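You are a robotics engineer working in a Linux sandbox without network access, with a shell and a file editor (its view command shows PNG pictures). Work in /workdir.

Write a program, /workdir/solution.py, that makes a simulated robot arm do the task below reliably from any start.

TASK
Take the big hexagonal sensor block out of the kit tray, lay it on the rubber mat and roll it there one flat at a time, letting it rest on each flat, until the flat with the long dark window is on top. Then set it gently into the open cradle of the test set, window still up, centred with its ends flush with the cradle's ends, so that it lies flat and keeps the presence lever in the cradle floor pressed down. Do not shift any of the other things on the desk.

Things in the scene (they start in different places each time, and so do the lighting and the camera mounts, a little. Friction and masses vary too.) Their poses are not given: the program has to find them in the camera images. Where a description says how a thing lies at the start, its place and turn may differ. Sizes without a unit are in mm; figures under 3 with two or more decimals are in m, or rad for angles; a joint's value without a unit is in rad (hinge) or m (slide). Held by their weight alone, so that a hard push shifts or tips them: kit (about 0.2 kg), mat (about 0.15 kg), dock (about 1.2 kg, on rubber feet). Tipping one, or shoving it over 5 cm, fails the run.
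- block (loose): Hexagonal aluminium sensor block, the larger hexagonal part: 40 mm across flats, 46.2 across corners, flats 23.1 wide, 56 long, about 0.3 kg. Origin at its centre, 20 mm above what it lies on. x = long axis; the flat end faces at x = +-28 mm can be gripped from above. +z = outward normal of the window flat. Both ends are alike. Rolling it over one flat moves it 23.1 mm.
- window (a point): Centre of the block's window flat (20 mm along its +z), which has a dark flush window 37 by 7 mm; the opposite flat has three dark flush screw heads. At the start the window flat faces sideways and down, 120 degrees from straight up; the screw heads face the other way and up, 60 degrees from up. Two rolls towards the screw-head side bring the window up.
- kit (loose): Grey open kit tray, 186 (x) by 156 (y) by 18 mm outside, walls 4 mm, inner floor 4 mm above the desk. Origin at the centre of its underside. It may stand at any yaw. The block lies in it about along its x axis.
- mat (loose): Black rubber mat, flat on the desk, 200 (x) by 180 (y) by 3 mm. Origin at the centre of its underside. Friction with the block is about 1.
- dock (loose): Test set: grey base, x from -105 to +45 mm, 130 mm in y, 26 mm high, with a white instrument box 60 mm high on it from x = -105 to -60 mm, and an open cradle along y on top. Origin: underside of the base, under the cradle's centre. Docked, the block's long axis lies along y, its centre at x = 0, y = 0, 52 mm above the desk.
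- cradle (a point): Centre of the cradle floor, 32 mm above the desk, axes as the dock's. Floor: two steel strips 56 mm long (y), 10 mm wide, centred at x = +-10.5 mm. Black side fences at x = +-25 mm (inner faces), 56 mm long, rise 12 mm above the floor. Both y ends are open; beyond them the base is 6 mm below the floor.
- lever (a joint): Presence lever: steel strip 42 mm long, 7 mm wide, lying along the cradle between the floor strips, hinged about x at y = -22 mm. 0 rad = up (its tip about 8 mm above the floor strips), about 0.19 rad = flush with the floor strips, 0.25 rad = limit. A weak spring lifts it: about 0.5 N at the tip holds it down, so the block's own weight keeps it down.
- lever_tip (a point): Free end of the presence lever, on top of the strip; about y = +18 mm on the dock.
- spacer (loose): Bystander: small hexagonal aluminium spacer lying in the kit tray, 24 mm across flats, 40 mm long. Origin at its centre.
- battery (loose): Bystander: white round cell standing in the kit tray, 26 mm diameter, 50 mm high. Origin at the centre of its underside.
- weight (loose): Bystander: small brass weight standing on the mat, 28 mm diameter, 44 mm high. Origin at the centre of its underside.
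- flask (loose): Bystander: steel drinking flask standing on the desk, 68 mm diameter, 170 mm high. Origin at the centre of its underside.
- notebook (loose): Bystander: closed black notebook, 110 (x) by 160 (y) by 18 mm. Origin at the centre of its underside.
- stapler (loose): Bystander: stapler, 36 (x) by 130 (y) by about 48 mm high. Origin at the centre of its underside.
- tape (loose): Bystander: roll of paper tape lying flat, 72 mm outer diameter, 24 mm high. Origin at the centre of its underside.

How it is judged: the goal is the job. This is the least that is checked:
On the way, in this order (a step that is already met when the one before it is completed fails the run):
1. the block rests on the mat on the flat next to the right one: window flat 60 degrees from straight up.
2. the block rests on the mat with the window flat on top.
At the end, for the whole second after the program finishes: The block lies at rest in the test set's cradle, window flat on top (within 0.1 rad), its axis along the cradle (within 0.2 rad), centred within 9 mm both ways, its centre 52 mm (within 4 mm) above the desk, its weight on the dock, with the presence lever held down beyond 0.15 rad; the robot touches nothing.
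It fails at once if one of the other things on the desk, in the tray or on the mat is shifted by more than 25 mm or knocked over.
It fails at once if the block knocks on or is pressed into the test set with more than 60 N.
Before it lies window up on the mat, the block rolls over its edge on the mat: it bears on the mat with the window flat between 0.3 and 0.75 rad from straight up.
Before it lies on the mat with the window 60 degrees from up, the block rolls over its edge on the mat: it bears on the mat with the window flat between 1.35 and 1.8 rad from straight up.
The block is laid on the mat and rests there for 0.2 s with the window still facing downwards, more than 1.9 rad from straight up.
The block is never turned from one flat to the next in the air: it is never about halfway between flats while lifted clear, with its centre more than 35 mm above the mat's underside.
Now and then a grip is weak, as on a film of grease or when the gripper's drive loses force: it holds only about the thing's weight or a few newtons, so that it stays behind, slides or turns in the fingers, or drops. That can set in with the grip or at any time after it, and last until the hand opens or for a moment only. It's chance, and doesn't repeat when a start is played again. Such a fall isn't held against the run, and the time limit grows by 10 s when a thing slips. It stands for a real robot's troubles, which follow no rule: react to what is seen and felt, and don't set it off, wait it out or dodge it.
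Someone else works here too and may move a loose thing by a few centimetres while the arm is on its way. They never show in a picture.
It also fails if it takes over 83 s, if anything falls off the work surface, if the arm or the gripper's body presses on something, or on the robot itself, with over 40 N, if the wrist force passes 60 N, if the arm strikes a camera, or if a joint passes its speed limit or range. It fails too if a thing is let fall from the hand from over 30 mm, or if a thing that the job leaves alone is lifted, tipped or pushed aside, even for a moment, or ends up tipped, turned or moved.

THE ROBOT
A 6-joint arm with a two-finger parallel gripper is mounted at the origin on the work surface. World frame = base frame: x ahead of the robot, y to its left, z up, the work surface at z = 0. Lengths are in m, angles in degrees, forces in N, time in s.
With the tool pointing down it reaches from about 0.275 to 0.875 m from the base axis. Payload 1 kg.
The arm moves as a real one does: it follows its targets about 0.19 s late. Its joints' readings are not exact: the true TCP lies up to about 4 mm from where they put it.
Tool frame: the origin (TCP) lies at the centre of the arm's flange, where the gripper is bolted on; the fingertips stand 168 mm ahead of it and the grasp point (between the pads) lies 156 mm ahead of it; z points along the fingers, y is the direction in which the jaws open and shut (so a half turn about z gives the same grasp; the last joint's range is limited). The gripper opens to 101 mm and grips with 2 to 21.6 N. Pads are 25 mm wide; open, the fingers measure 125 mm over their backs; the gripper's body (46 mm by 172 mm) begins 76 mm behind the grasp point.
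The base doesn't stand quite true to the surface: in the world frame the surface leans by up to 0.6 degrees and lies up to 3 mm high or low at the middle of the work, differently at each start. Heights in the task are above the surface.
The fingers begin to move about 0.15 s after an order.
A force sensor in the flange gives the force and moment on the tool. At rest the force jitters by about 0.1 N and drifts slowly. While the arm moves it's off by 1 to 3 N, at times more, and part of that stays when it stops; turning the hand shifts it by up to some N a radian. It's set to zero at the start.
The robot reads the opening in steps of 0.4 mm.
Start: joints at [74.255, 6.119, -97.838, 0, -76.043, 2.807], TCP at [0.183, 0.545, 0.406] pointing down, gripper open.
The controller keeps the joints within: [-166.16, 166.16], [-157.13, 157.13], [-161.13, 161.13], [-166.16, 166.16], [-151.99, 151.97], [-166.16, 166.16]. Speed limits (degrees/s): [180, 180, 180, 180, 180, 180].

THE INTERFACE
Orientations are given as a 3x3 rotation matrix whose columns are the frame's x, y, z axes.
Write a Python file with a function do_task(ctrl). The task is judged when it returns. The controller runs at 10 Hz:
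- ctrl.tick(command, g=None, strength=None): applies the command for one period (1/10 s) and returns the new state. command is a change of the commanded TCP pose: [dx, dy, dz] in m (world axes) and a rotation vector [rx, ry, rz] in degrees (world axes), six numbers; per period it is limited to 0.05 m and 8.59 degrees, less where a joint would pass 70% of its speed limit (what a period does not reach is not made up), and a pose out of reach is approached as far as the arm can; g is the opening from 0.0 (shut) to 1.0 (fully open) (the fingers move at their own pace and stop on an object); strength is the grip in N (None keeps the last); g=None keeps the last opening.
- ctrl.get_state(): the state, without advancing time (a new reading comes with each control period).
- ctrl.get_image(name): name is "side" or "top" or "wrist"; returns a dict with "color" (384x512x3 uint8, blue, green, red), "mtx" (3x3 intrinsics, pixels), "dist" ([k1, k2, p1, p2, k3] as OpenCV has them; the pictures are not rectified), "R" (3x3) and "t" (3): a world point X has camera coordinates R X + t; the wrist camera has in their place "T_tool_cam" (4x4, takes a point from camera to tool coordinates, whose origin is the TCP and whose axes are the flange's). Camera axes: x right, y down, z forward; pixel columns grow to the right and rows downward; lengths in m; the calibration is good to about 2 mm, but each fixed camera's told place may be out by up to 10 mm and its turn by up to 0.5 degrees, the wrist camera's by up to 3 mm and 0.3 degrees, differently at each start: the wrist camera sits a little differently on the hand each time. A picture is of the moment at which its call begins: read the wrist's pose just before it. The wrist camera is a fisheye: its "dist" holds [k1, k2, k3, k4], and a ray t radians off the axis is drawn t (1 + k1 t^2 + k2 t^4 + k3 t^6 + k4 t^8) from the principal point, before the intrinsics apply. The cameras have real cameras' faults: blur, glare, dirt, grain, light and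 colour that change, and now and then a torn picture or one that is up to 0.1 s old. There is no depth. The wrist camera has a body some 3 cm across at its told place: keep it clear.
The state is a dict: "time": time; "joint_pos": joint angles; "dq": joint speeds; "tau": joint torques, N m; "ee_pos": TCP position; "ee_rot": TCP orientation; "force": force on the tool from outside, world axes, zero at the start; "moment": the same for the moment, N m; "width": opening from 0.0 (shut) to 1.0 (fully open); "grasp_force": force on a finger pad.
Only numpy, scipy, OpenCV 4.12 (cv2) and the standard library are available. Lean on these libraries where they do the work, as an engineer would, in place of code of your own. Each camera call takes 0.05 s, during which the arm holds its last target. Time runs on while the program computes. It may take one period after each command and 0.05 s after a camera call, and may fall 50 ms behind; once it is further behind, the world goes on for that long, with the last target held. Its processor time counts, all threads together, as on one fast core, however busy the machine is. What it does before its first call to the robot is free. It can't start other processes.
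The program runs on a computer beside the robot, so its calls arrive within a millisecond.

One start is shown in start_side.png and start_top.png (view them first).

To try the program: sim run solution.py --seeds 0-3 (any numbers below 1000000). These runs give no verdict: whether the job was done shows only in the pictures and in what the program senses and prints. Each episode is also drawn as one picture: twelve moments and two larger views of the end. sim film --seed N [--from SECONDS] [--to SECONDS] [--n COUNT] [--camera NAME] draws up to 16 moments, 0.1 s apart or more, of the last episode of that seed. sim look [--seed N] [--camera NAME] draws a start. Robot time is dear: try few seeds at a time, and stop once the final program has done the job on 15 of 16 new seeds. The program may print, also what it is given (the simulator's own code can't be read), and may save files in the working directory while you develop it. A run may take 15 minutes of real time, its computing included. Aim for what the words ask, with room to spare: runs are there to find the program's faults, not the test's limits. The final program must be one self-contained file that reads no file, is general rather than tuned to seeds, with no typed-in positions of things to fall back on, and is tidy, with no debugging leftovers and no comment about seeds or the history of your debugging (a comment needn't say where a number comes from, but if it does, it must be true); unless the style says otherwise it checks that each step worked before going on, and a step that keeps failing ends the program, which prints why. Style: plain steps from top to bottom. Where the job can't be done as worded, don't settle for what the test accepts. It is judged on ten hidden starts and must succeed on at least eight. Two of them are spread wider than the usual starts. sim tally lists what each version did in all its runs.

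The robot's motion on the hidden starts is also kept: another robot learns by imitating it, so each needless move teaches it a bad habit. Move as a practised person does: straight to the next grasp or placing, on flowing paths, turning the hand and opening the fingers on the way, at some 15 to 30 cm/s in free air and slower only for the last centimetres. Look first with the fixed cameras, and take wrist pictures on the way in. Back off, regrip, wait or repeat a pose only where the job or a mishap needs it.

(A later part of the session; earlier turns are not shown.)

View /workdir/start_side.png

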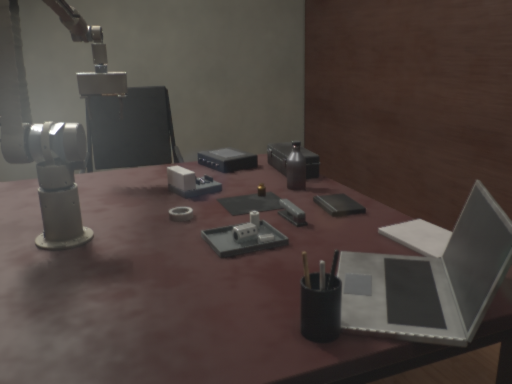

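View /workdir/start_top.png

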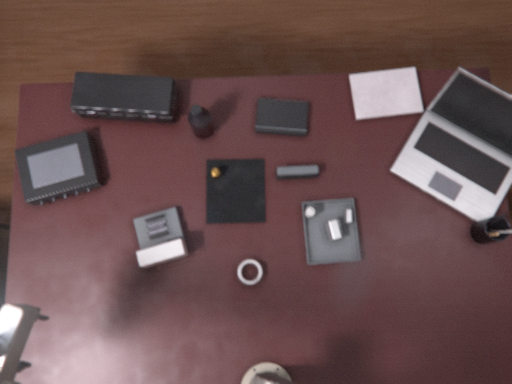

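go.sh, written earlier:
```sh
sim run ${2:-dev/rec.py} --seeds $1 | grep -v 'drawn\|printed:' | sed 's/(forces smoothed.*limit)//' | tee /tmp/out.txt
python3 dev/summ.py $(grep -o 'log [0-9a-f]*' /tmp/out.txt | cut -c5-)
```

```bash
cd /workdir && cat -n solution.py | sed -n 1,430p
```

```bash
cd /workdir && cat -n solution.py | sed -n 431,900p; cat dev/go.sh dev/rec.py dev/summ.py
```

```text
     1	"""Take the hexagonal sensor block from the kit tray, roll it window-up on the mat, and dock it.
     2	
     3	Things are found by matching their edges: roughly in the fixed cameras, then finely in wrist
     4	pictures taken on the way in. The block is always held by its end faces, so that tilting the hand
     5	rolls it. It is set down and rolled under force control, and let go to rest on every flat.
     6	
     7	A pose is [x, y, z, yaw, tilt] in m and rad, the tilt being about the pose's own y axis. Hand and
     8	block have the same axes: y along the block, z up at zero tilt. The wrist camera is on the +x side.
     9	"""
    10	import collections
    11	import itertools
    12	import math
    13	
    14	import cv2
    15	import numpy as np
    16	from scipy.optimize import least_squares
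    17	from scipy.spatial.transform import Rotation
    18	
    19	cv2.setNumThreads(1)
    20	
    21	# The things
    22	FLAT = math.pi / 3              # turn from one flat of the block to the next
    23	APOTHEM = 0.020                 # from the block's axis to a flat
    24	SIDE = 0.0231                   # width of a flat
    25	LENGTH = 0.056
    26	KIT_FLOOR, MAT_TOP, CRADLE_FLOOR = 0.004, 0.003, 0.032
    27	MAT_HALF = np.array([0.100, 0.090])
    28	
    29	# The robot
    30	START_TCP = np.array([0.183, 0.545, 0.406])
    31	START_YAW = math.radians(74.255 - 2.807)    # first joint less last joint
    32	GRIP_DEPTH = 0.161              # from the flange to the hand's origin, where the block's axis is held
    33	FULL_OPENING = 0.101
    34	OPENING = LENGTH + 0.014
    35	STRENGTH = 20.0                 # grip, N
    36	PRESS = 5.0                     # push on the mat while rolling, N, on top of the block's weight
    37	CRUISE = 0.12                   # height of the hand's origin between places
    38	TRIES = 5
    39	
    40	UP = np.array([0.0, 0.0, 1.0])
    41	MATCH = 0.5                     # least edge match for a thing to count as seen
    42	SLIP = [0.003, 0.005, 0.15]     # least change of the block's x, z or tilt in the hand that is a slip
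    43	CELL = 0.006                    # grid pitch for searching the whole desk
    44	
    45	
    46	class Failure(Exception):
    47	    """The job cannot go on."""
    48	
    49	
    50	class Mishap(Exception):
    51	    """A step went wrong and may be tried again."""
    52	
    53	
    54	# ------------------------------------------------------------------------------------ geometry
    55	
    56	def rotation(pose):
    57	    return Rotation.from_euler("ZY", pose[3:5]).as_matrix()
    58	
    59	
    60	def to_world(pose, points):
    61	    return np.asarray(points) @ rotation(pose).T + pose[:3]
    62	
    63	
    64	def to_local(pose, points):
    65	    return (np.asarray(points) - pose[:3]) @ rotation(pose)
    66	
    67	
    68	def moved(pose, x=0.0, y=0.0, z=0.0, yaw=0.0, tilt=0.0):
    69	    """The pose shifted along its own axes, then turned."""
    70	    return np.r_[to_world(pose, [x, y, z]), pose[3] + yaw, pose[4] + tilt]
    71	
    72	
    73	def nearest_turn(angle, reference, period=math.pi):
    74	    """The angle, give or take whole periods, that is closest to the reference."""
    75	    return angle + period * round((reference - angle) / period)
    76	
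    77	
    78	def grid(*axes):
    79	    return np.stack(np.meshgrid(*axes, indexing="ij"), -1)
    80	
    81	
    82	def level_grid(xs, ys, z):
    83	    return grid(xs, ys, [z])[:, :, 0]
    84	
    85	
    86	def span(reach, step):
    87	    count = round(reach / step)
    88	    return np.arange(-count, count + 1) * step
    89	
    90	
    91	class Outline:
    92	    """Sample points on a thing's edges, each with the normals of the two faces that meet there."""
    93	
    94	    def __init__(self, edges, spacing):
    95	        rows = []
    96	        for a, b, normal, other in edges:
    97	            a, b = np.array(a, float), np.array(b, float)
    98	            length = np.linalg.norm(b - a)
    99	            for s in np.linspace(0, 1, max(3, round(length / spacing)) + 2)[1:-1]:
   100	                rows.append([a + s * (b - a), (b - a) / length, normal, other])
   101	        self.points, self.along, self.normal, self.other = np.array(rows).transpose(1, 0, 2)
   102	
   103	    def seen(self, view, pose):
   104	        """The points that face the camera, and the unit normals of their edges in the picture."""
   105	        sight = to_local(pose, view.eye) - self.points
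   106	        sight /= np.linalg.norm(sight, axis=1, keepdims=True)
   107	        facing = np.maximum((sight * self.normal).sum(1), (sight * self.other).sum(1)) > 0.2
   108	        points, along = self.points[facing], self.along[facing]
   109	        run = view.project(to_world(pose, points + 0.002 * along)) - view.project(to_world(pose, points))
   110	        return points, run[:, ::-1] * [-1, 1] / (np.linalg.norm(run, axis=1, keepdims=True) + 1e-9)
   111	
   112	
   113	def rectangle(x0, x1, half_y, z):
   114	    corners = [(x0, -half_y, z), (x1, -half_y, z), (x1, half_y, z), (x0, half_y, z)]
   115	    return [(corners[i - 1], corners[i], UP, UP) for i in range(4)]
   116	
   117	
   118	def flat_normal(flat):
   119	    return np.array([math.sin(flat * FLAT), 0.0, math.cos(flat * FLAT)])
   120	
   121	
   122	def block_edges():
   123	    """The edges of the block's three upper flats; the lower ones are lost in its shadow."""
   124	    half = np.array([0, LENGTH / 2, 0])
   125	    corner = {flat: SIDE * flat_normal(flat + 0.5) for flat in (-2, -1, 0, 1)}
   126	    long_edges = [(at - half, at + half, flat_normal(flat), flat_normal(flat + 1)) for flat, at in corner.items()]
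   127	    return long_edges + [(corner[flat - 1] + end, corner[flat] + end, flat_normal(flat), end / half[1])
   128	                         for flat in (-1, 0, 1) for end in (half, -half)]
   129	
   130	
   131	BLOCK = Outline(block_edges(), 0.005)
   132	KIT = Outline(rectangle(-0.093, 0.093, 0.078, 0.018), 0.010)
   133	MAT = Outline(rectangle(-MAT_HALF[0], MAT_HALF[0], MAT_HALF[1], MAT_TOP), 0.012)
   134	DOCK = Outline(rectangle(-0.060, 0.045, 0.065, 0.026)[1:]               # base
   135	               + rectangle(-0.105, -0.060, 0.065, 0.086)                # instrument box
   136	               + rectangle(0.0055, 0.0155, 0.028, CRADLE_FLOOR)         # floor strips
   137	               + rectangle(-0.0155, -0.0055, 0.028, CRADLE_FLOOR), 0.008)
   138	FLASK_PROFILE = [(0.034, 0.010), (0.034, 0.108), (0.015, 0.143), (0.016, 0.170), (0.0, 0.170)]
   139	FLASK = Outline([((0, side * r0, z0), (0, side * r1, z1), (1, 0, 0), (1, 0, 0)) for side in (-1, 1)
   140	                 for (r0, z0), (r1, z1) in itertools.pairwise(FLASK_PROFILE)], 0.008)
   141	AROUND_BLOCK = np.array([1.1 * SIDE * flat_normal(flat + 0.5) + [0, y, 0] for flat in range(6) for y in (-0.03, 0.03)])
   142	ON_TOP_FLAT = grid([-0.008, 0.008], span(0.024, 0.012), [APOTHEM]).reshape(-1, 3)
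   143	BESIDE_TOP_FLAT = np.vstack([ON_TOP_FLAT * [2.1, 1, 1],
   144	                             grid(span(0.007, 0.007), [-0.034, 0.034], [APOTHEM]).reshape(-1, 3)])
   145	
   146	# Balls (x, y, z, radius) that cover the fingers, the gripper's body and the wrist camera.
   147	HAND_BALLS = np.array([(0, y, z, 0.014) for y in (-0.038, 0.038) for z in (0.005, 0.035, 0.065)]
   148	                      + [(0, y, z, 0.030) for y in span(0.064, 0.032) for z in (0.105, 0.140)]
   149	                      + [(0.076, 0, 0.142, 0.025)])
   150	
   151	
   152	# -------------------------------------------------------------------------------------- vision
   153	
   154	class View:
   155	    """A picture with its camera model and a map of its edges."""
   156	
   157	    def __init__(self, picture, eye, axes, fisheye=False):
   158	        self.eye, self.axes, self.fisheye = eye, axes, fisheye
   159	        self.mtx, self.dist = np.array(picture["mtx"]), np.array(picture["dist"], np.float32)
   160	        self.color = cv2.GaussianBlur(picture["color"].astype(np.float32), (0, 0), 0.7)
   161	        self.grey = cv2.cvtColor(self.color, cv2.COLOR_BGR2GRAY)
   162	        self.free = np.ones_like(self.grey)
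   163	        gx, gy = (cv2.Sobel(self.color, -1, *order, scale=1 / 8) for order in ((1, 0), (0, 1)))
   164	        xx, yy, xy = (cv2.transform(a * b, np.full((1, 3), 1 / 3)) for a, b in ((gx, gx), (gy, gy), (gx, gy)))
   165	        self.faint = 1.5 + 1.5 * math.sqrt(np.median((xx + yy)[100:280:3, 130:380:3]))   # an edge lost in grain
   166	        weight = 1 / (xx + yy + self.faint ** 2)
   167	        self.edges = cv2.merge([(xx - yy) * weight, 2 * xy * weight])    # direction, as a doubled angle
   168	
   169	    def project(self, points):
   170	        c = (np.asarray(points) - self.eye).astype(np.float32) @ self.axes.astype(np.float32)
   171	        x, y, z = c[..., 0], c[..., 1], c[..., 2]
   172	        r = np.sqrt(x * x + y * y) + 1e-9
   173	        if self.fisheye:
   174	            t = np.arctan2(r, z)
   175	            scale = t * np.polyval(np.append(self.dist[::-1], np.float32(1)), t * t) / r
   176	        else:
   177	            scale = np.polyval(np.append(self.dist[[4, 1, 0]], np.float32(1)), (r / z) ** 2) / z
   178	        (fx, _, cx), (_, fy, cy) = self.mtx[:2].tolist()
   179	        return np.stack([fx * scale * x + cx, fy * scale * y + cy], -1)
   180	
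   181	    def sample(self, image, points):
   182	        """Image values at a two-dimensional array of world points."""
   183	        return cv2.remap(image, self.project(points), None, cv2.INTER_LINEAR)
   184	
   185	    def hide(self, corners):
   186	        """Leave out the part of the picture that a convex body covers."""
   187	        pixels = self.project(np.reshape(corners, (-1, 3))).round().astype(np.int32)
   188	        cv2.fillConvexPoly(self.free, cv2.convexHull(pixels), 0)
   189	        self.edges[self.free == 0] = 0
   190	
   191	
   192	def doubled(normals):
   193	    return np.stack([normals[:, 0] ** 2 - normals[:, 1] ** 2, 2 * normals.prod(1)], 1)
   194	
   195	
   196	def search(view, outline, pose, reach, step, turns, shine=0.0):
   197	    """Slide and turn an outline about a pose; return the pose that matches the edges best.
   198	
   199	    With shine, a block also scores for a top flat that is brighter than what is around it.
   200	    """
   201	    shifts = grid(span(reach, step), span(reach, step), [0.0]).reshape(-1, 1, 3)
   202	    pixels_per_step = step * view.mtx[0, 0] / np.linalg.norm(view.eye - pose[:3])
   203	    edges = cv2.GaussianBlur(view.edges, (0, 0), 0.35 * pixels_per_step)
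   204	    best, best_score = pose, -np.inf
   205	    for turn in turns:
   206	        trial = moved(pose, yaw=turn)
   207	        points, normals = outline.seen(view, trial)
   208	        found = view.sample(edges, to_world(trial, points) + shifts)
   209	        scores = found.reshape(len(shifts), -1) @ doubled(normals).ravel() / max(len(points), 1)
   210	        if shine:
   211	            on, beside = (view.sample(view.grey, to_world(trial, p) + shifts) for p in (ON_TOP_FLAT, BESIDE_TOP_FLAT))
   212	            scores += shine * np.tanh((np.sort(on)[:, 2] - beside.mean(1)) / 70)
   213	        if scores.max() > best_score:
   214	            best, best_score = trial + np.r_[shifts[scores.argmax(), 0], 0, 0], scores.max()
   215	    return best
   216	
   217	
   218	def edge_match(view, outline, pose):
   219	    """How well the unhidden part of an outline lies on edges: 0 by chance, 1 at best."""
   220	    points, normals = outline.seen(view, pose)
   221	    points = to_world(pose, points)[None]
   222	    unhidden = max(view.sample(view.free, points).sum(), 0.4 * len(normals))
   223	    return (view.sample(view.edges, points)[0] * doubled(normals)).sum() / unhidden
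   224	
   225	
   226	def refine(view, outline, pose, slack):
   227	    """Fit an outline to the edges next to it. Slack is how readily each entry of the pose gives."""
   228	    start, slack = pose, np.array(slack)
   229	    for reach in (4.0, 2.5, 1.5):       # pixels
   230	        points, normals = outline.seen(view, pose)
   231	        pixels = view.project(to_world(pose, points))
   232	        offsets = span(reach + 0.5, 0.25)
   233	        rays = (pixels[:, None] + offsets[:, None] * normals[:, None]).astype(np.float32)
   234	        profile, free = (cv2.remap(image, rays, None, cv2.INTER_LINEAR) for image in (view.color, view.free))
   235	        slope = np.linalg.norm(profile[:, 4:] - profile[:, :-4], axis=2) * free.min(1)[:, None]
   236	        offsets = offsets[2:-2]
   237	        peak = (slope * np.exp(-0.5 * (offsets / (1.3 * reach)) ** 2)).argmax(1)
   238	        strength = slope[np.arange(len(peak)), peak]
   239	        weight = strength / np.hypot(strength, 3.5 * view.faint)
   240	        targets = pixels + offsets[peak, None] * normals
   241	
   242	        def misfit(x):
   243	            error = ((view.project(to_world(start + x * slack, points)) - targets) * normals).sum(1)
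   244	            return np.r_[weight * error / np.sqrt(1 + (error / (0.4 * reach)) ** 2), x]
   245	
   246	        def slopes(x):
   247	            return np.stack([misfit(x + d) - misfit(x - d) for d in 0.005 * np.eye(5)], 1) / 0.01
   248	
   249	        pose = start + slack * least_squares(misfit, (pose - start) / slack, slopes, method="lm", max_nfev=5).x
   250	    return pose
   251	
   252	
   253	def detail(patch):
   254	    """What is left of a flat's picture without the streaks along and across it."""
   255	    patch = patch - patch.mean(0)
   256	    return (patch - patch.mean(1, keepdims=True)).ravel()
   257	
   258	
   259	def mark_templates(distance_to_mark):
   260	    """Unit templates of a dark mark on a flat, at a few small offsets."""
   261	    templates = []
   262	    for offset in grid(span(0.0015, 0.0015), span(0.0015, 0.0015)).reshape(-1, 2):
   263	        x, y = np.moveaxis(FLAT_PATCH[..., :2] - offset, 2, 0)
   264	        templates.append(detail(np.clip(distance_to_mark(x, y), 0.0018, 0.0048)))
   265	    return np.array(templates) / np.linalg.norm(templates, axis=1, keepdims=True)
   266	
   267	
   268	FLAT_PATCH = level_grid(span(0.009, 0.0015), span(0.0253, 0.0023), APOTHEM)
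   269	WINDOW_MARK = mark_templates(lambda x, y: np.hypot(x, (np.abs(y) - 0.015).clip(0)))
   270	SCREWS_MARK = mark_templates(lambda x, y: np.hypot(x, (y + 0.00925) % 0.0185 - 0.00925))
   271	
   272	
   273	def window_votes(view, block):
   274	    """Evidence, for each flat counted from the top towards +x, that it is the one with the window."""
   275	    votes = np.zeros(6)
   276	    for flat in range(6):
   277	        face = moved(block, tilt=flat * FLAT)
   278	        sight = to_local(face, view.eye) - APOTHEM * UP
   279	        distance = np.linalg.norm(sight)
   280	        points = to_world(face, FLAT_PATCH)
   281	        if sight[2] < 0.25 * distance or distance > 0.32 or view.sample(view.free, points)[6, 3:-3].min() < 1:
   282	            continue
   283	        patch = view.sample(view.grey, points)
   284	        # A mark that is seen counts for much; one that is not may only be lost in glare or gloom.
   285	        absence = 0.3 * (sight[2] > 0.5 * distance and distance < 0.25 and 25 < np.median(patch) < 235)
   286	        for templates, threshold, window in ((WINDOW_MARK, 0.56, flat), (SCREWS_MARK, 0.34, flat - 3)):
   287	            likeness = (templates @ detail(patch)).max() / math.hypot(np.linalg.norm(detail(patch)), 10)
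   288	            votes[window] += np.clip(10 * (likeness - threshold), -absence, 1.5)
   289	    return votes
   290	
   291	
   292	def desk_cues(top, height):
   293	    """A level grid over the desk, with two maps on it: unlikeness to the red desk, and brightness."""
   294	    plane = level_grid(np.arange(0.10, 1.08, CELL), np.arange(-0.8, 0.8, CELL), height)
   295	    plan = top.sample(cv2.GaussianBlur(top.color, (0, 0), 1.0), plane)
   296	    grey = plan.mean(2)
   297	    red = (plan[..., 2] - plan[..., 1]) / (grey + 40)
   298	    desk = cv2.blur(cv2.morphologyEx(cv2.blur(red, (3, 3)), cv2.MORPH_CLOSE, np.ones((41, 41))), (11, 11))
   299	    return plane, cv2.merge([np.clip(1 - red / np.maximum(desk, 0.04), 0, 1), np.log(grey + 40)])
   300	
   301	
   302	def find_layout(top):
   303	    """Poses of the mat, the kit tray and the test set."""
   304	    plane, cues = desk_cues(top, 0.015)
   305	    radius = np.hypot(plane[..., 0], plane[..., 1])
   306	    patch = level_grid(span(0.14, CELL), span(0.14, CELL), 0.0)
   307	    yaws = np.radians(np.arange(0, 180, 10))
   308	    options = []
   309	    for outline, size, origin, quarter_turns in ((MAT, (0.200, 0.180), 0, 2), (KIT, (0.188, 0.158), 0, 2),
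   310	                                                 (DOCK, (0.155, 0.138), 0.033, 4)):
   311	        # Patches of about the right size stand out from the desk; their edges then tell them apart.
   312	        scores = []
   313	        for yaw in yaws:
   314	            depth = (np.array(size) / 2 - np.abs(to_local(np.array([0, 0, 0, yaw, 0]), patch)[..., :2])).min(2)
   315	            inner, outer = (depth > 0) * (1 + 3.0 * (depth < 0.012)), (depth <= 0) & (depth > -0.012)
   316	            contrast = cv2.filter2D(cues, -1, inner / inner.sum() - outer / outer.sum())
   317	            scores.append(contrast[..., 0] + 0.3 * np.abs(contrast[..., 1]))
   318	        best_yaw, score = yaws[np.argmax(scores, 0)], np.max(scores, 0) * (radius > 0.25) * (radius < 0.88)
   319	        found = []
   320	        for _ in range(5):
   321	            at = np.unravel_index(score.argmax(), score.shape)
   322	            for yaw in best_yaw[at] + np.arange(quarter_turns) * math.pi / 2:
   323	                pose = moved(np.array([*plane[at][:2], 0, yaw, 0]), x=origin)
   324	                pose = search(top, outline, pose, 0.012, 0.004, span(0.12, 0.06))
   325	                found.append((edge_match(top, outline, pose) + 0.5 * score[at], pose))
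   326	            score[np.linalg.norm(plane - plane[at], axis=2) < 0.1] = 0
   327	        options.append(sorted(found, key=lambda option: -option[0])[:6])
   328	    apart = [choice for choice in itertools.product(*options) if min(score for score, _ in choice) > 0.5
   329	             and all(math.dist(a[1][:2], b[1][:2]) > 0.12 for a, b in itertools.combinations(choice, 2))]
   330	    if not apart:
   331	        raise Failure("the mat, the kit tray and the test set are not all to be seen")
   332	    return [pose for _, pose in max(apart, key=lambda choice: sum(score for score, _ in choice))]
   333	
   334	
   335	def find_weight(top, mat):
   336	    """Where on the mat the brass weight stands: it is the yellowest thing there."""
   337	    spots = level_grid(span(MAT_HALF[0], 0.004), span(MAT_HALF[1], 0.004), 0.035)
   338	    blue, green, red = cv2.split(top.sample(top.color, to_world(mat, spots)))
   339	    yellow = cv2.GaussianBlur(np.minimum(green, red) - blue, (0, 0), 2)
   340	    return spots[np.unravel_index(yellow.argmax(), yellow.shape)]
   341	
   342	
   343	def find_flasks(top, side, layout):
   344	    """Places where the flask may be: a small dark patch from above, a bottle's outline from the side."""
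   345	    plane, cues = desk_cues(top, 0.10)
   346	    radius = np.linalg.norm(grid(span(0.066, CELL), span(0.066, CELL)), axis=2)
   347	    inner, outer = radius < 0.028, (radius > 0.045) & (radius < 0.066)
   348	    score = cv2.filter2D(cues, -1, inner / inner.sum() - outer / outer.sum()) @ [1, -0.5]
   349	    distance = np.min([np.linalg.norm(plane[..., :2] - pose[:2], axis=2) for pose in layout], 0)
   350	    pictured = cv2.erode(top.sample(top.free, plane), np.ones(radius.shape), borderValue=0) > 0.5
   351	    peaks = (score == cv2.dilate(score, np.ones((5, 5)))) & pictured & (distance > 0.115) & (distance < 0.45)
   352	    found = []
   353	    for i, j in sorted(np.argwhere(peaks), key=lambda at: -score[tuple(at)])[:20]:
   354	        x, y = plane[i, j, :2]
   355	        facing = np.array([x, y, 0, math.atan2(side.eye[1] - y, side.eye[0] - x), 0])
   356	        outline = edge_match(side, FLASK, search(side, FLASK, facing, 0.028, 0.004, [0]))
   357	        found.append((score[i, j] + 1.5 * outline, plane[i, j, :2]))
   358	    found.sort(key=lambda option: -option[0])
   359	    return [place for likeness, place in found[:2] if likeness > found[0][0] - 0.2]
   360	
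   361	
   362	class Tracked:
   363	    """A loose thing's pose, kept up to date from wrist pictures."""
   364	
   365	    METRIC = np.array([1, 1, 0.5, 0.04, 0])     # turns a difference of poses into a distance
   366	
   367	    def __init__(self, outline, pose, height_slack):
   368	        self.outline, self.height_slack = outline, height_slack
   369	        self.expect(pose)
   370	
   371	    def expect(self, pose):
   372	        self.pose, self.level = pose, pose[2]
   373	        self.sightings = [(pose, np.zeros(5))] * 2
   374	        self.count, self.missed, self.sure = 0, False, False
   375	
   376	    def update(self, view, hand, earlier_hand):
   377	        """Look for the thing near its last pose; return where this picture shows it, if it does."""
   378	        is_block = self.outline is BLOCK
   379	        if view.sample(view.free, to_world(self.pose, self.outline.points)[None]).mean() < (0.6 if is_block else 0.35):
   380	            return None
   381	        last = np.r_[self.pose[:2], self.level, self.pose[3:]] if is_block else self.pose
   382	        reach, step = (0.090, 0.006) if self.missed else (0.048, 0.004)
   383	        rough = search(view, self.outline, last, reach, step, span(0.4, 0.1), shine=0.3 * is_block)
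   384	        if edge_match(view, self.outline, last) > edge_match(view, self.outline, rough):
   385	            rough = last
   386	        pose = refine(view, self.outline, rough, [0.01, 0.01, self.height_slack, 0.1, 1e-4])
   387	        self.missed = edge_match(view, self.outline, pose) < MATCH
   388	        if self.missed:
   389	            return None
   390	        # A stale picture shows the thing carried along with the hand; a block, slid back onto its level.
   391	        carried = pose[:3] - to_world(earlier_hand, to_local(hand, pose[:3]))
   392	        if is_block:
   393	            carried -= (pose[:3] - view.eye) * carried[2] / (pose[2] - view.eye[2])
   394	        self.sightings = self.sightings[-3:] + [(pose, np.r_[carried, hand[3] - earlier_hand[3], 0])]
   395	        self.count += 1
   396	        self.choose_pose()
   397	        return pose
   398	
   399	    def choose_pose(self):
   400	        """Believe the sighting that best explains the others, allowing for stale and torn pictures."""
   401	        poses, carried = map(np.array, zip(*self.sightings))
   402	        recency = 0.8 ** np.arange(len(poses))[::-1]
   403	        apart, carried = (poses[None] - poses[:, None]) * self.METRIC, carried * self.METRIC
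   404	        staleness = np.clip((apart * carried).sum(2) / ((carried ** 2).sum(1) + 1e-9), 0, 1)
   405	        distance = np.linalg.norm(apart, axis=2)
   406	        unexplained = np.linalg.norm(apart - staleness[..., None] * carried, axis=2)
   407	        best = ((np.minimum(unexplained, 0.005) + 0.1 * np.minimum(distance, 0.005)) @ recency).argmin()
   408	        self.pose = np.average(poses, 0, recency * (distance[best] < 0.002))
   409	        self.sure = (unexplained[best, -min(self.count, 3):] < 0.003).sum() >= 2
   410	
   411	
   412	# ----------------------------------------------------------------------------------------- arm
   413	
   414	class Arm:
   415	    """Motion, grip and cameras, in terms of hand poses."""
   416	
   417	    def __init__(self, ctrl):
   418	        self.ctrl = ctrl
   419	        self.states = collections.deque([ctrl.get_state()] * 6, maxlen=6)
   420	        self.target = np.r_[START_TCP - GRIP_DEPTH * UP, START_YAW, 0]
   421	        self.velocity = np.zeros(5)
   422	        self.opening = OPENING
   423	        self.camera_shift = 0.0             # correction of the wrist camera's place along the hand's y
   424	
   425	    def pose(self, periods_ago=0):
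   426	        state = self.states[-1 - periods_ago]
   427	        axes = state["ee_rot"] * np.array([1, -1, -1])
   428	        yaw, tilt, _ = Rotation.from_matrix(axes).as_euler("ZYX")
   429	        return np.r_[state["ee_pos"] - GRIP_DEPTH * axes[:, 2], nearest_turn(yaw, self.target[3], 2 * math.pi), tilt]
   430
```

```text
   431	    def width(self):
   432	        return self.states[-1]["width"] * FULL_OPENING
   433	
   434	    def force(self, periods=1):
   435	        return np.median([state["force"] for state in list(self.states)[-periods:]], 0)
   436	
   437	    def step(self, target):
   438	        """Command a hand pose for one period."""
   439	        shift = to_world(target, GRIP_DEPTH * UP) - to_world(self.target, GRIP_DEPTH * UP)
   440	        turn = Rotation.from_matrix(rotation(target) @ rotation(self.target).T).as_rotvec(degrees=True)
   441	        self.states.append(self.ctrl.tick(np.r_[shift, turn], g=self.opening / FULL_OPENING, strength=STRENGTH))
   442	        self.target = target
   443	
   444	    def hold(self):
   445	        self.velocity[:] = 0
   446	        self.step(self.target)
   447	
   448	    def settle(self):
   449	        """Come to rest, and take up the true pose should the arm have dropped part of a command."""
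   450	        for _ in range(4):
   451	            self.hold()
   452	        if np.any(np.abs(self.pose() - self.target) > [0.005, 0.005, 0.005, 0.04, 0.04]):
   453	            self.target = self.pose()
   454	
   455	    def steer(self, goal, ceiling, dt):
   456	        """One period of a rounded path to the goal: up to the ceiling, across, and down from above."""
   457	        error, z = goal - self.target, self.target[2]
   458	        gap = max(0.0, math.hypot(*error[:2]) + 0.04 * abs(error[3]) - (0.012 if abs(error[2]) < 0.012 else 0.004))
   459	        tilting = 0.012 * np.clip(abs(error[4]) - 0.15, 0, 0.25)      # keeps the fingertips off the mat
   460	        funnel = goal[2] + math.sqrt(0.32 * gap) + tilting
   461	        lowest = min(funnel, max(ceiling if gap > 0.025 else goal[2] + 0.045, goal[2]))
   462	        error[2] = np.clip(z, lowest, min(funnel, max(ceiling, goal[2]) + 0.3 * gap + 0.004)) - z
   463	        clear = np.clip(1 - (lowest - z - 0.010) / 0.035, 0, 1)
   464	        for part, top, push, brake in ((slice(0, 2), 0.28 * clear, 0.7, 0.35),
   465	                                       (slice(2, 3), 0.22, 0.6, 0.4 if error[2] > 0 else 0.17),
   466	                                       (slice(3, 4), 1.3 * clear, 3.0, 1.8),
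   467	                                       (slice(4, 5), 0.8, 2.5, 1.5)):
   468	            left = np.linalg.norm(error[part]) + 1e-9
   469	            change = error[part] / left * min(top, math.sqrt(2 * brake * left), left / 0.17) - self.velocity[part]
   470	            self.velocity[part] += change * min(1, push * dt / (np.linalg.norm(change) + 1e-9))
   471	        move = self.velocity * dt
   472	        # The last joint has to make up for the swing of the first, and a period's turn is limited.
   473	        swing = (self.target[0] * move[1] - self.target[1] * move[0]) / (self.target[:2] @ self.target[:2])
   474	        move[3] = np.clip(move[3], max(-0.135, swing - 0.18), min(0.135, swing + 0.18))
   475	        move[4] = np.clip(move[4], -0.085, 0.085)
   476	        move[3] *= min(1, 0.145 / (math.hypot(*move[3:]) + 1e-9))
   477	        target = self.target + move
   478	        target[:2] *= max(1, min(0.32, math.hypot(*goal[:2])) / math.hypot(*target[:2]))    # round the base
   479	        self.step(target)
   480	
   481	    def at(self, goal):
   482	        return math.dist(self.target[:3], goal[:3]) < 0.0015 and np.abs(self.target[3:] - goal[3:]).max() < 0.02
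   483	
   484	    def fixed_view(self, name):
   485	        pictures = [self.ctrl.get_image(name) for _ in range(3)]
   486	        picture = dict(pictures[0], color=np.median([p["color"] for p in pictures], 0))
   487	        axes = np.array(picture["R"]).T
   488	        return View(picture, -axes @ picture["t"], axes)
   489	
   490	    def wrist_view(self):
   491	        state, picture = self.ctrl.get_state(), self.ctrl.get_image("wrist")
   492	        flange, axes, mount = state["ee_pos"], state["ee_rot"], np.array(picture["T_tool_cam"])
   493	        view = View(picture, flange + axes @ (mount[:3, 3] - [0, self.camera_shift, 0]), axes @ mount[:3, :3], True)
   494	        parts = [grid([-0.024, 0.024], [y, y + 0.06], [0.03, 0.072]) for y in (-0.09, -0.03, 0.03)]
   495	        for side in (-1, 1):
   496	            parts.append(grid([-0.012, 0.012], side * (self.width() / 2 + np.array([0.001, 0.010])), [0.135, 0.167]))
   497	            parts.append(grid([-0.013, 0.013], side * (self.width() / 2 + np.array([0.004, 0.024])), [0.070, 0.135]))
   498	        for corners in parts:
   499	            view.hide(corners @ axes.T + flange)
   500	        return view
   501	
   502	
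   503	# ----------------------------------------------------------------------------------------- job
   504	
   505	class Job:
   506	    """What is known of the desk, the moves, and the steps made of them."""
   507	
   508	    def __init__(self, ctrl):
   509	        self.arm = Arm(ctrl)
   510	        top, side = self.arm.fixed_view("top"), self.arm.fixed_view("side")
   511	        mat, kit, dock = layout = find_layout(top)
   512	        self.weight, self.flasks = find_weight(top, mat), find_flasks(top, side, layout)
   513	        self.mat, self.dock = Tracked(MAT, mat, 0.005), Tracked(DOCK, dock, 0.005)
   514	        block = search(top, BLOCK, moved(kit, z=KIT_FLOOR + APOTHEM), 0.051, 0.003, span(1.56, 0.13), shine=1.0)
   515	        self.block = Tracked(BLOCK, self.for_hand(block), 0.002)
   516	        self.votes = np.array([-8.0, -8, 0, -8, 0, -8])   # at the start the window is two flats from the top
   517	        self.held = None                                # the block's x, z and tilt in the hand
   518	        self.slip = None                                # a change of those, seen once so far
   519	        self.turned_in_hand = False
   520	
   521	    # ---- What is known
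   522	
   523	    def window(self):
   524	        """The window's flat, counted from the top: -2 to 3, positive towards the block's +x."""
   525	        return (int(self.votes.argmax()) + 2) % 6 - 2
   526	
   527	    def mat_margin(self, block):
   528	        corners = to_world(block, grid([-0.02, 0.02], [-0.032, 0.032], [0]))
   529	        return (MAT_HALF - np.abs(to_local(self.mat.pose, corners)[..., :2])).min()
   530	
   531	    def clearance(self, hands):
   532	        """The least distance from the hand, at any of these poses, to the weight, the test set or the flask."""
   533	        cylinders = [(*to_world(self.mat.pose, self.weight)[:2], 0.020, 0.048)]
   534	        cylinders += [(*to_world(self.dock.pose, [-0.083, y, 0])[:2], 0.035, 0.088) for y in span(0.045, 0.045)]
   535	        cylinders += [(*place, 0.042, 0.175) for place in self.flasks]
   536	        x, y, radius, height = np.array(cylinders).T
   537	        balls = np.array([to_world(hand, HAND_BALLS[:, :3]) for hand in hands])[..., None]
   538	        beside = np.hypot(balls[:, :, 0] - x, balls[:, :, 1] - y) - radius
   539	        return (np.hypot(beside.clip(0), (balls[:, :, 2] - height).clip(0)) - HAND_BALLS[:, 3:]).min()
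   540	
   541	    def for_hand(self, pose):
   542	        """The pose, give or take half turns, at which the hand fits and has least turning to do."""
   543	        def cost(option):
   544	            beyond_range = abs(option[3] - math.atan2(option[1], option[0])) > 2.6
   545	            cramped = max(0.0, 0.015 - self.clearance([option]))
   546	            turning = abs(option[3] - self.arm.target[3]) + abs(option[3] - nearest_turn(self.dock.pose[3], 0))
   547	            return 100 * beyond_range + 400 * cramped + turning
   548	        return min((moved(pose, yaw=turns * math.pi) for turns in range(-4, 5)), key=cost)
   549	
   550	    def room_to_roll(self, block, rolls):
   551	        """The least margin to obstacles, the mat's edge and the arm's reach over so many rolls towards +x."""
   552	        rests = [block, moved(block, x=SIDE * rolls)]
   553	        hands = [moved(rest, tilt=tilt) for rest in rests for tilt in (-FLAT / 2, FLAT / 2)]
   554	        wrists = [math.hypot(*to_world(hand, 0.295 * UP)[:2]) for hand in hands]
   555	        return min(self.clearance(hands), *map(self.mat_margin, rests), min(wrists) - 0.23, 0.90 - max(wrists))
   556	
   557	    def choose_spot(self, rolls):
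   558	        """A pose on the mat that has room for the rolls and needs little turning of the hand."""
   559	        dock_yaw = nearest_turn(self.dock.pose[3], 0)
   560	        spots = to_world(self.mat.pose, grid(span(0.03, 0.03), span(0.03, 0.015), [MAT_TOP + APOTHEM]).reshape(-1, 3))
   561	        options = [moved(np.r_[spot, yaw, 0], x=-SIDE * rolls / 2) for spot in spots
   562	                   for yaw in dock_yaw + span(1.2, 0.4)]
   563	
   564	        def cost(pose):
   565	            turning = abs(pose[3] - self.arm.target[3]) + 2 * abs(pose[3] - dock_yaw)
   566	            off_centre = math.dist(pose[:2], self.mat.pose[:2])
   567	            return 0.004 * turning + 0.05 * off_centre - min(self.room_to_roll(pose, rolls), 0.035)
   568	        return min(options, key=cost)
   569	
   570	    def expect_block(self, pose):
   571	        """Expect the block at about this place, lying on whatever is there."""
   572	        x, y, _ = to_local(self.dock.pose, pose[:3])
   573	        if -0.06 < x < 0.045 and abs(y) < 0.065:
   574	            level, slack = self.dock.pose[2] + CRADLE_FLOOR, 0.0005
   575	        else:
   576	            level, slack = self.mat.pose[2] + MAT_TOP, 1e-5 if self.mat_margin(pose) > 0 else 0.002
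   577	        self.block.height_slack = slack
   578	        self.block.expect(np.r_[pose[:2], level + APOTHEM, pose[3], 0])
   579	
   580	    # ---- Looking
   581	
   582	    def watch(self, thing, view):
   583	        return thing.update(view, self.arm.pose(), self.arm.pose(1))
   584	
   585	    def watch_block(self, view):
   586	        pose = self.watch(self.block, view)
   587	        if pose is not None:
   588	            votes = self.votes + window_votes(view, pose)
   589	            self.votes = np.maximum(votes - votes.max(), -8)
   590	
   591	    def watch_held(self, view):
   592	        """Notice if the block has slid or turned in the fingers, and leave it out of the picture."""
   593	        hand = self.arm.pose()
   594	
   595	        def in_hand(x, z, tilt):
   596	            return moved(hand, x=x, z=z, tilt=tilt)
   597	
   598	        def match(pose):
   599	            return edge_match(view, BLOCK, pose)
   600	
   601	        slack = [0.0006, 0.0006, 0.003, 1e-4, 0.05]
   602	        unmoved = match(in_hand(*self.held))
   603	        fit = refine(view, BLOCK, in_hand(*self.held), slack)
   604	        if match(fit) < 0.65:
   605	            slipped = [in_hand(self.held[0], z, tilt) for z in np.arange(0, -0.022, -0.003) for tilt in span(0.45, 0.15)]
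   606	            fit = max(fit, refine(view, BLOCK, max(slipped, key=match), slack), key=match)
   607	        seen = np.r_[to_local(hand, fit[:3])[::2], fit[4] - hand[4]]
   608	        if match(fit) < max(0.65, unmoved + 0.2) or np.all(np.abs(seen - self.held) < SLIP):
   609	            self.slip = None
   610	        elif self.slip is not None and np.all(np.abs(seen - self.slip) < SLIP):     # seen twice running
   611	            self.held = seen
   612	        else:
   613	            self.slip = seen
   614	        view.hide(to_world(in_hand(*self.held), AROUND_BLOCK))
   615	
   616	    def inspect(self):
   617	        """Tell whether the block is seen at rest near where it is expected."""
   618	        for _ in range(5):
   619	            self.watch_block(self.arm.wrist_view())
   620	            if self.block.sure:
   621	                return True
   622	            self.arm.hold()
   623	        return False
   624	
   625	    def find_block(self):
   626	        """Stop, open the fingers, and look for the block nearby: from where the hand is, else from higher up."""
   627	        place = self.arm.pose(3)
   628	        self.arm.opening = OPENING
   629	        for height, reach in ((0.0, 0.09), (0.13, 0.15), (0.22, 0.27)):
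   630	            self.rise_to(height)
   631	            self.arm.settle()
   632	            self.open_fingers()
   633	            view = self.arm.wrist_view()
   634	            levels = [self.mat.pose[2] + MAT_TOP]
   635	            if math.dist(place[:2], self.dock.pose[:2]) < reach + 0.05:
   636	                levels.append(self.dock.pose[2] + CRADLE_FLOOR)
   637	            found = [search(view, BLOCK, np.r_[place[:2], level + APOTHEM, 0, 0], reach, 0.002 + reach / 50,
   638	                            span(1.56, 0.13), shine=0.3) for level in levels]
   639	            found = [refine(view, BLOCK, pose, [0.01, 0.01, 0.002, 0.1, 1e-4]) for pose in found]
   640	            best = max(found, key=lambda pose: edge_match(view, BLOCK, pose))
   641	            if edge_match(view, BLOCK, best) > 0.6:
   642	                before, best = self.block.pose, self.for_hand(best)
   643	                undisturbed = math.dist(best[:2], before[:2]) < 0.006 and abs(best[3] - before[3]) < 0.15
   644	                self.votes = self.votes * undisturbed
   645	                self.expect_block(best)
   646	                if self.inspect():
   647	                    return
   648	        raise Failure("the block is not to be found lying on a flat")
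   649	
   650	    # ---- Moves
   651	
   652	    def fly(self, goal, watch=None, thing=None):
   653	        """Fly to goal(), taking wrist pictures on the way in; arrive only when the thing's pose is sure."""
   654	        arm = self.arm
   655	        usual_force, waited = arm.force(3), 0
   656	        for period in range(100):
   657	            left = math.dist(arm.target[:3], goal()[:3])
   658	            looking = watch and (left < 0.13 or left < 0.28 and period % 3 == 0)
   659	            if looking:
   660	                watch(arm.wrist_view())
   661	            aim = goal().copy()
   662	            if thing and not thing.sure:
   663	                waited += left < 0.08
   664	                if waited > 16:
   665	                    raise Mishap("the wrist camera does not find what the hand is heading for")
   666	                aim[2] = aim[2] + 0.07 if waited > 7 else np.clip(arm.target[2], aim[2], aim[2] + 0.045)
   667	            elif arm.at(aim):
   668	                arm.velocity[:] = 0
   669	                return arm.step(aim)
   670	            way = np.linspace(arm.target[:2], aim[:2], 30)
   671	            over_flask = any(np.linalg.norm(way - place, axis=1).min() < 0.095 for place in self.flasks)
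   672	            arm.steer(aim, 0.21 if over_flask else CRUISE, 0.15 if looking else 0.1)
   673	            self.check_held()
   674	            if np.linalg.norm(arm.force() - usual_force) > 14:
   675	                arm.velocity[:], self.block.sure = 0, False
   676	                arm.step(np.r_[arm.pose(1)[:3] + 0.01 * UP, arm.target[3:]])
< truncated lines 247-248 >
...hand did not get there")
   679	
   680	    def rise_to(self, height, watch=None):
   681	        """Come to a stop, no lower than this height."""
   682	        goal = self.arm.target + 0.15 * self.arm.velocity
   683	        goal[2] = max(goal[2], self.arm.target[2], height)
   684	        self.fly(lambda: goal, watch)
   685	
   686	    def check_held(self):
   687	        if self.held is not None and self.arm.width() < LENGTH - 0.005:
   688	            self.held = None
   689	            raise Mishap("the block slipped out of the fingers")
   690	
   691	    def reach(self, tilt):
   692	        """Bring the open fingers to the block's ends, with the hand tilted about the block's axis."""
   693	        self.fly(lambda: moved(self.block.pose, tilt=tilt), self.watch_block, self.block)
   694	
   695	    def grip(self):
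   696	        """Close the fingers on the block; return the force on the hand just before they touch."""
   697	        arm = self.arm
   698	        arm.opening, self.block.sure = 0.0, False
   699	        for _ in range(2):
   700	            arm.hold()
   701	        free_force = arm.force(3)
   702	        for _ in range(4):
   703	            arm.hold()
   704	            if abs(arm.width() - LENGTH) < 0.003 and arm.states[-1]["grasp_force"] > 0.5 * STRENGTH:
   705	                break
   706	        else:
   707	            raise Mishap("the fingers did not get a firm hold on the block's ends")
   708	        hand, view = arm.pose(), arm.wrist_view()
   709	        seen = refine(view, BLOCK, np.r_[self.block.pose[:3], hand[3], 0], [0.003, 0.003, 1e-5, 1e-4, 1e-4])
   710	        if edge_match(view, BLOCK, seen) > MATCH:
   711	            self.block.pose = seen
   712	        self.held, self.slip = np.r_[to_local(hand, self.block.pose[:3])[::2], -hand[4]], None
   713	        return free_force
   714	
   715	    def open_fingers(self):
   716	        self.arm.opening, self.held = OPENING, None
   717	        for _ in range(12):
   718	            if self.arm.width() > OPENING - 0.005:
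   719	                return
   720	            self.arm.hold()
   721	        raise Failure("the fingers do not open")
   722	
   723	    def let_go(self):
   724	        """Take the pressure off the block and open the fingers; return where it was left."""
   725	        arm = self.arm
   726	        hand = arm.pose()
   727	        left_at = moved(hand, x=self.held[0], z=self.held[1])
   728	        arm.opening = OPENING
   729	        arm.step(np.r_[hand[:3], arm.target[3:]])
   730	        self.open_fingers()
   731	        self.expect_block(left_at)
   732	        return left_at
   733	
   734	    def set_down(self, thing, place):
   735	        """Carry the held block to place() on a thing, and lower it until it bears there."""
   736	        arm = self.arm
   737	
   738	        def watch(view):
   739	            self.watch_held(view)
   740	            if arm.pose()[2] + self.held[1] > place()[2] + 0.030:      # lower down, the block hides the place
   741	                self.watch(thing, view)
   742	            if thing is self.dock and abs(self.held[2]) > 0.2:
   743	                self.turned_in_hand = True
   744	                raise Mishap("the block turned in the fingers")
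   745	
   746	        def hand_over(height):
   747	            return moved(place(), x=-self.held[0], z=height - self.held[1])
   748	
   749	        thing.expect(thing.pose)
   750	        self.fly(lambda: hand_over(0.005), watch, thing)
   751	        carrying = arm.force(6)[2]
   752	        while arm.force()[2] < carrying + 2.3:
   753	            if arm.target[2] < hand_over(-0.010)[2]:
   754	                break       # no force builds up where the fingers slide on the block
   755	            arm.step(arm.target - [0, 0, 0.0013, 0, 0])
   756	            self.check_held()
   757	
   758	    def roll(self, direction):
   759	        """Grip the block and roll it over its edge, towards its +x or -x, pressing it lightly on the mat."""
   760	        arm = self.arm
   761	        free_force = self.grip()
   762	        edge = moved(np.r_[self.block.pose[:3], arm.target[3], 0], x=direction * SIDE / 2, z=-APOTHEM)
   763	        from_edge, first_tilt = to_local(edge, arm.pose()[:3]), arm.target[4]
   764	
   765	        def on_arc(turn):
   766	            return moved(moved(edge, tilt=turn), *from_edge, tilt=first_tilt)
   767	
   768	        give, progress = np.array([0, 0, -0.0005]), 0.0
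   769	        while progress < 1.08:
   770	            force = arm.force() - free_force
   771	            excess = force - np.interp(progress, [0.7, 1], [PRESS, 0.5]) * UP
   772	            give = np.clip(give + excess * [4e-5, 4e-5, 1.2e-4], -0.009, 0.009)
   773	            progress += np.clip((force[2] + 3.5) / 3.5, 0.5, 1) / 24        # slower while it bears too little
   774	            turn = direction * FLAT * (1 - math.cos(math.pi * min(progress, 1))) / 2
   775	            arm.step(on_arc(turn) + np.r_[give + 6e-5 * excess[2] * UP, 0, 0])
   776	            self.check_held()
   777	            if arm.pose()[2] < on_arc(arm.pose()[4] - first_tilt)[2] - 0.0055:
   778	                return      # the fingers are sliding down the block's ends
   779	
   780	    # ---- Steps
   781	
   782	    def lay_on_mat(self, rolls=None):
   783	        """Take the block from wherever it is and lay it on the mat, with room for the rolls to come."""
   784	        if self.held is None:
   785	            self.reach(0)
   786	            self.grip()
   787	        spot = self.choose_spot(-self.window() if rolls is None else rolls)
   788	        on_mat, turn = to_local(self.mat.pose, spot[:3]), spot[3] - self.mat.pose[3]
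   789	        self.set_down(self.mat, lambda: moved(self.mat.pose, *on_mat, yaw=turn))
   790	        if abs(self.held[2]) > 0.3:
   791	            self.votes[:] = 0
   792	        left_at, self.turned_in_hand = self.let_go(), False
   793	        if not self.inspect() or self.mat_margin(self.block.pose) < 0:
   794	            raise Mishap("the block is not seen lying on the mat")
   795	        # The fingers left the block centred, so what the camera sees of an offset is its own error.
   796	        offset = to_local(left_at, self.block.pose[:3])[1]
   797	        if abs(self.arm.camera_shift - offset) < 0.005:
   798	            self.arm.camera_shift -= offset
   799	            self.expect_block(moved(self.block.pose, y=-offset))
   800	
   801	    def roll_to(self, flats):
   802	        """Roll the block, a flat at a time, until it rests with the window so many flats from the top."""
   803	        for _ in range(6):
   804	            window = self.window()
   805	            direction = (1 if window < 0 else -1) * (1 if abs(window) > flats else -1)
   806	            rolls = direction * abs(abs(window) - flats)
   807	            if self.held is not None or self.room_to_roll(self.block.pose, rolls) < 0.002:
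   808	                self.lay_on_mat(rolls)
   809	                continue
   810	            if rolls == 0:
   811	                return
   812	            self.reach(-direction * FLAT / 2)
   813	            if self.window() != window:
   814	                continue
   815	            start, votes_before = self.block.pose, self.votes
   816	            self.roll(direction)
   817	            self.let_go()
   818	            self.votes = np.zeros(6)
   819	            if not self.inspect():
   820	                raise Mishap("the block is not seen after the roll")
   821	            rolled = round(to_local(start, self.block.pose[:3])[0] / SIDE)
   822	            self.votes = np.roll(votes_before, rolled) + self.votes
   823	            if rolled != direction:
   824	                raise Mishap("the block did not roll with the hand")
   825	        raise Mishap("the window does not come to the right place")
   826	
   827	    def put_in_cradle(self):
   828	        """Take the block, window up, to the cradle, and check how it lies there."""
   829	        if self.turned_in_hand:
   830	            self.lay_on_mat()
   831	        if self.held is None:
   832	            if self.window() != 0:
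   833	                self.roll_to(0)
   834	            self.reach(0)
   835	            if self.window() != 0:
   836	                raise Mishap("the window is not on top")
   837	            self.grip()
   838	        turn = self.for_hand(moved(self.dock.pose, z=CRADLE_FLOOR + APOTHEM))[3] - self.dock.pose[3]
   839	
   840	        def seat():
   841	            return moved(self.dock.pose, z=CRADLE_FLOOR + APOTHEM, yaw=turn)
   842	
   843	        def watch(view):
   844	            self.watch_block(view)
   845	            view.hide(to_world(self.block.pose, AROUND_BLOCK))
   846	            self.watch(self.dock, view)
   847	
   848	        self.set_down(self.dock, seat)
   849	        self.let_go()
   850	        self.rise_to(seat()[2] + 0.06, watch)
   851	        seen = self.block.sure or self.inspect()
   852	        x, y, z = to_local(seat(), self.block.pose[:3])
   853	        if not seen or abs(x) > 0.004 or abs(y) > 0.004 or abs(self.block.pose[3] - seat()[3]) > 0.08 \
   854	                or self.window() != 0:
   855	            raise Mishap("the block does not lie squarely in the cradle")
   856	
   857	    def attempt(self, name, step, *arguments):
   858	        """Do a step; after a mishap, find the block again if need be and start the step anew."""
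   859	        for tries in range(TRIES):
   860	            try:
   861	                if tries and self.held is None and not self.block.sure:
   862	                    self.find_block()
   863	                return step(*arguments)
   864	            except Mishap as mishap:
   865	                print(f"While trying to {name}: {mishap}.")
   866	        raise Failure(f"could not {name} in {TRIES} tries")
   867	
   868	
   869	def do_task(ctrl):
   870	    try:
   871	        job = Job(ctrl)
   872	        job.attempt("lay the block on the mat", job.lay_on_mat)
   873	        job.attempt("have it rest with the window down", job.roll_to, 2)    # needs a roll only after a fall
   874	        job.attempt("roll the window to the upper side", job.roll_to, 1)
   875	        job.attempt("roll the window to the top", job.roll_to, 0)
   876	        job.attempt("set the block into the cradle", job.put_in_cradle)
   877	        print("The block lies in the cradle, window up.")
   878	    except Failure as reason:
   879	        print(f"Stopped: {reason}.")
sim run ${2:-dev/rec.py} --seeds $1 | grep -v 'drawn\|printed:' | sed 's/(forces smoothed.*limit)//' | tee /tmp/out.txt
python3 dev/summ.py $(grep -o 'log [0-9a-f]*' /tmp/out.txt | cut -c5-)
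"""Development harness: runs solution.py and records everything it is given."""
import sys, pickle, time, traceback, hashlib, os, numpy as np, importlib.util
spec=importlib.util.spec_from_file_location('solution','/workdir/solution.py'); S=importlib.util.module_from_spec(spec); spec.loader.exec_module(S)
FAULT=None
class Rec:
    def __init__(s,c): s.c=c; s.ev=[]; s.job=None; s.g=None; s.phase=''
    def get_state(s): return s.c.get_state()
    def tick(s,cmd,g=None,strength=None):
        if FAULT: g,strength=FAULT(s,g,strength)
        st=s.c.tick(cmd,g=g,strength=strength); s.ev.append(('tick',st,np.array(cmd),g,s.phase)); return st
    def get_image(s,n):
        st=s.c.get_state(); im=s.c.get_image(n); s.ev.append(('img',st,n,im,s.phase)); return im
def do_task(c):
    r=Rec(c); T=lambda: round(c.get_state()['time'],2)
    def wrap(cls,name,after):
        f=getattr(cls,name)
        def g(self,*a,**k):
            if cls is S.Job: r.job=self
            old=r.phase
            if after is None: r.phase=name; r.ev.append(('call',T(),name))
            try: out=f(self,*a,**k)
            finally: r.phase=old
            if after: after(self,out,a)
            return out
        setattr(cls,name,g); return cls,name,f
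    nm={id(S.BLOCK):'BLOCK',id(S.MAT):'MAT',id(S.DOCK):'DOCK',id(S.KIT):'KIT'}
    undo=[wrap(S.Job,n,None) for n in('grip','let_go','set_down','roll','recover','reach','find_block') if hasattr(S.Job,n)]
    last={}
    f0=S.edge_match
    def em(v,o,p): last['m']=f0(v,o,p); last['p']=p; return last['m']
    S.edge_match=em
    undo.append(wrap(S.Tracked,'update',lambda t,o,a:'m' in last and r.ev.append(('see',T(),nm[id(t.outline)],last['p'],last.pop('m'),t.pose.copy(),t.sure,r.job.votes.copy(),r.job.arm.camera_shift))))
    undo.append(wrap(S.Job,'watch_held',lambda j,o,a:r.ev.append(('held',T(),last['p'],last.pop('m'),j.arm.pose(),j.held.copy(),j.arm.camera_shift))))
    try: S.do_task(r)
    except Exception: print(traceback.format_exc()[-900:])
    S.edge_match=f0
    for cls,n,f in undo: setattr(cls,n,f)
    tag=hashlib.md5(np.array(r.ev[0][3]['t']).round(5).tobytes()).hexdigest()[:4]
    print('log',tag,'end',T())
    for n in('wrist','top','side'): r.phase='end'; r.get_image(n)
    b=pickle.dumps(r.ev); n=30000000
    for k in range(12): open('/workdir/data/run_%s.%02d'%(tag,k),'wb').write(b[k*n:k*n+n])
import sys,pickle,numpy as np,cv2
sys.path[:0]=['.','dev']; import solution as S; from show import *
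ends=[]
for tag in sys.argv[1:]:
    ev=load(tag); print('#',tag,' '.join('%s@%.1f'%(e[2],e[1]) for e in ev if e[0]=='call' and e[2] in('grip','find_block','let_go')))
    ticks=[e for e in ev if e[0]=='tick']; i=0
    while i<len(ticks):
        if ticks[i][4]=='roll':
            j=i
            while j<len(ticks) and ticks[j][4]=='roll': j+=1
            f0=np.median([t[1]['force'] for t in ticks[i-4:i-1]],0); F=np.array([t[1]['force']-f0 for t in ticks[i:j]])
            h=hand(ticks[i][1]); print('  roll r%.2f t%+.0f N:'%(np.hypot(*h[:2]),h[4]*57),' '.join('%.0f'%(f+3) for f in F[:,2]),'| shear %.1f'%np.hypot(F[:,0],F[:,1]).max(),'J5 %.0f J3 %.0f'%(max(t[1]['joint_pos'][4] for t in ticks[i:j]),min(t[1]['joint_pos'][2] for t in ticks[i:j]))); i=j
        i+=1
    see=[e for e in ev if e[0]=='see']
    for n in('BLOCK','MAT','DOCK'):
        m=[e[4] for e in see if e[2]==n]
        if m: print('  %s n%d med %.2f low %d'%(n,len(m),np.median(m),sum(x<S.MATCH for x in m)),end='')
    m=[e[3] for e in ev if e[0]=='held']; print('  held min %.2f'%min(m or [0]),'shift %.1f'%(see[-1][-1]*1000))
    st,im=ev[-3][1],ev[-3][3]; v=view(st,im,see[-1][-1])
    try:
        d=[e for e in see if e[2]=='DOCK'][-1][5]; b=[e for e in see if e[2]=='BLOCK'][-1][5]
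        d=S.refine(v,S.DOCK,d,[.01,.01,.005,.1,1e-4]); b=S.refine(v,S.BLOCK,np.r_[b[:2],d[2]+.052,b[3:]],[.01,.01,1e-5,.1,1e-4])
        print('  end offset',S.to_local(d,b[:3])*1000,round((S.nearest_turn(b[3],d[3])-d[3])*57.3,1))
    except IndexError: pass
    c=cv2.resize(im['color'][130:280,190:340],None,fx=2.5,fy=2.5,interpolation=2); cv2.putText(c,tag,(3,15),0,.6,(0,255,255)); ends.append(c)
ends+=[ends[0]*0]*(-len(ends)%4); cv2.imwrite('pics/ends.png',np.vstack([np.hstack(ends[k:k+4]) for k in range(0,len(ends),4)]))
```

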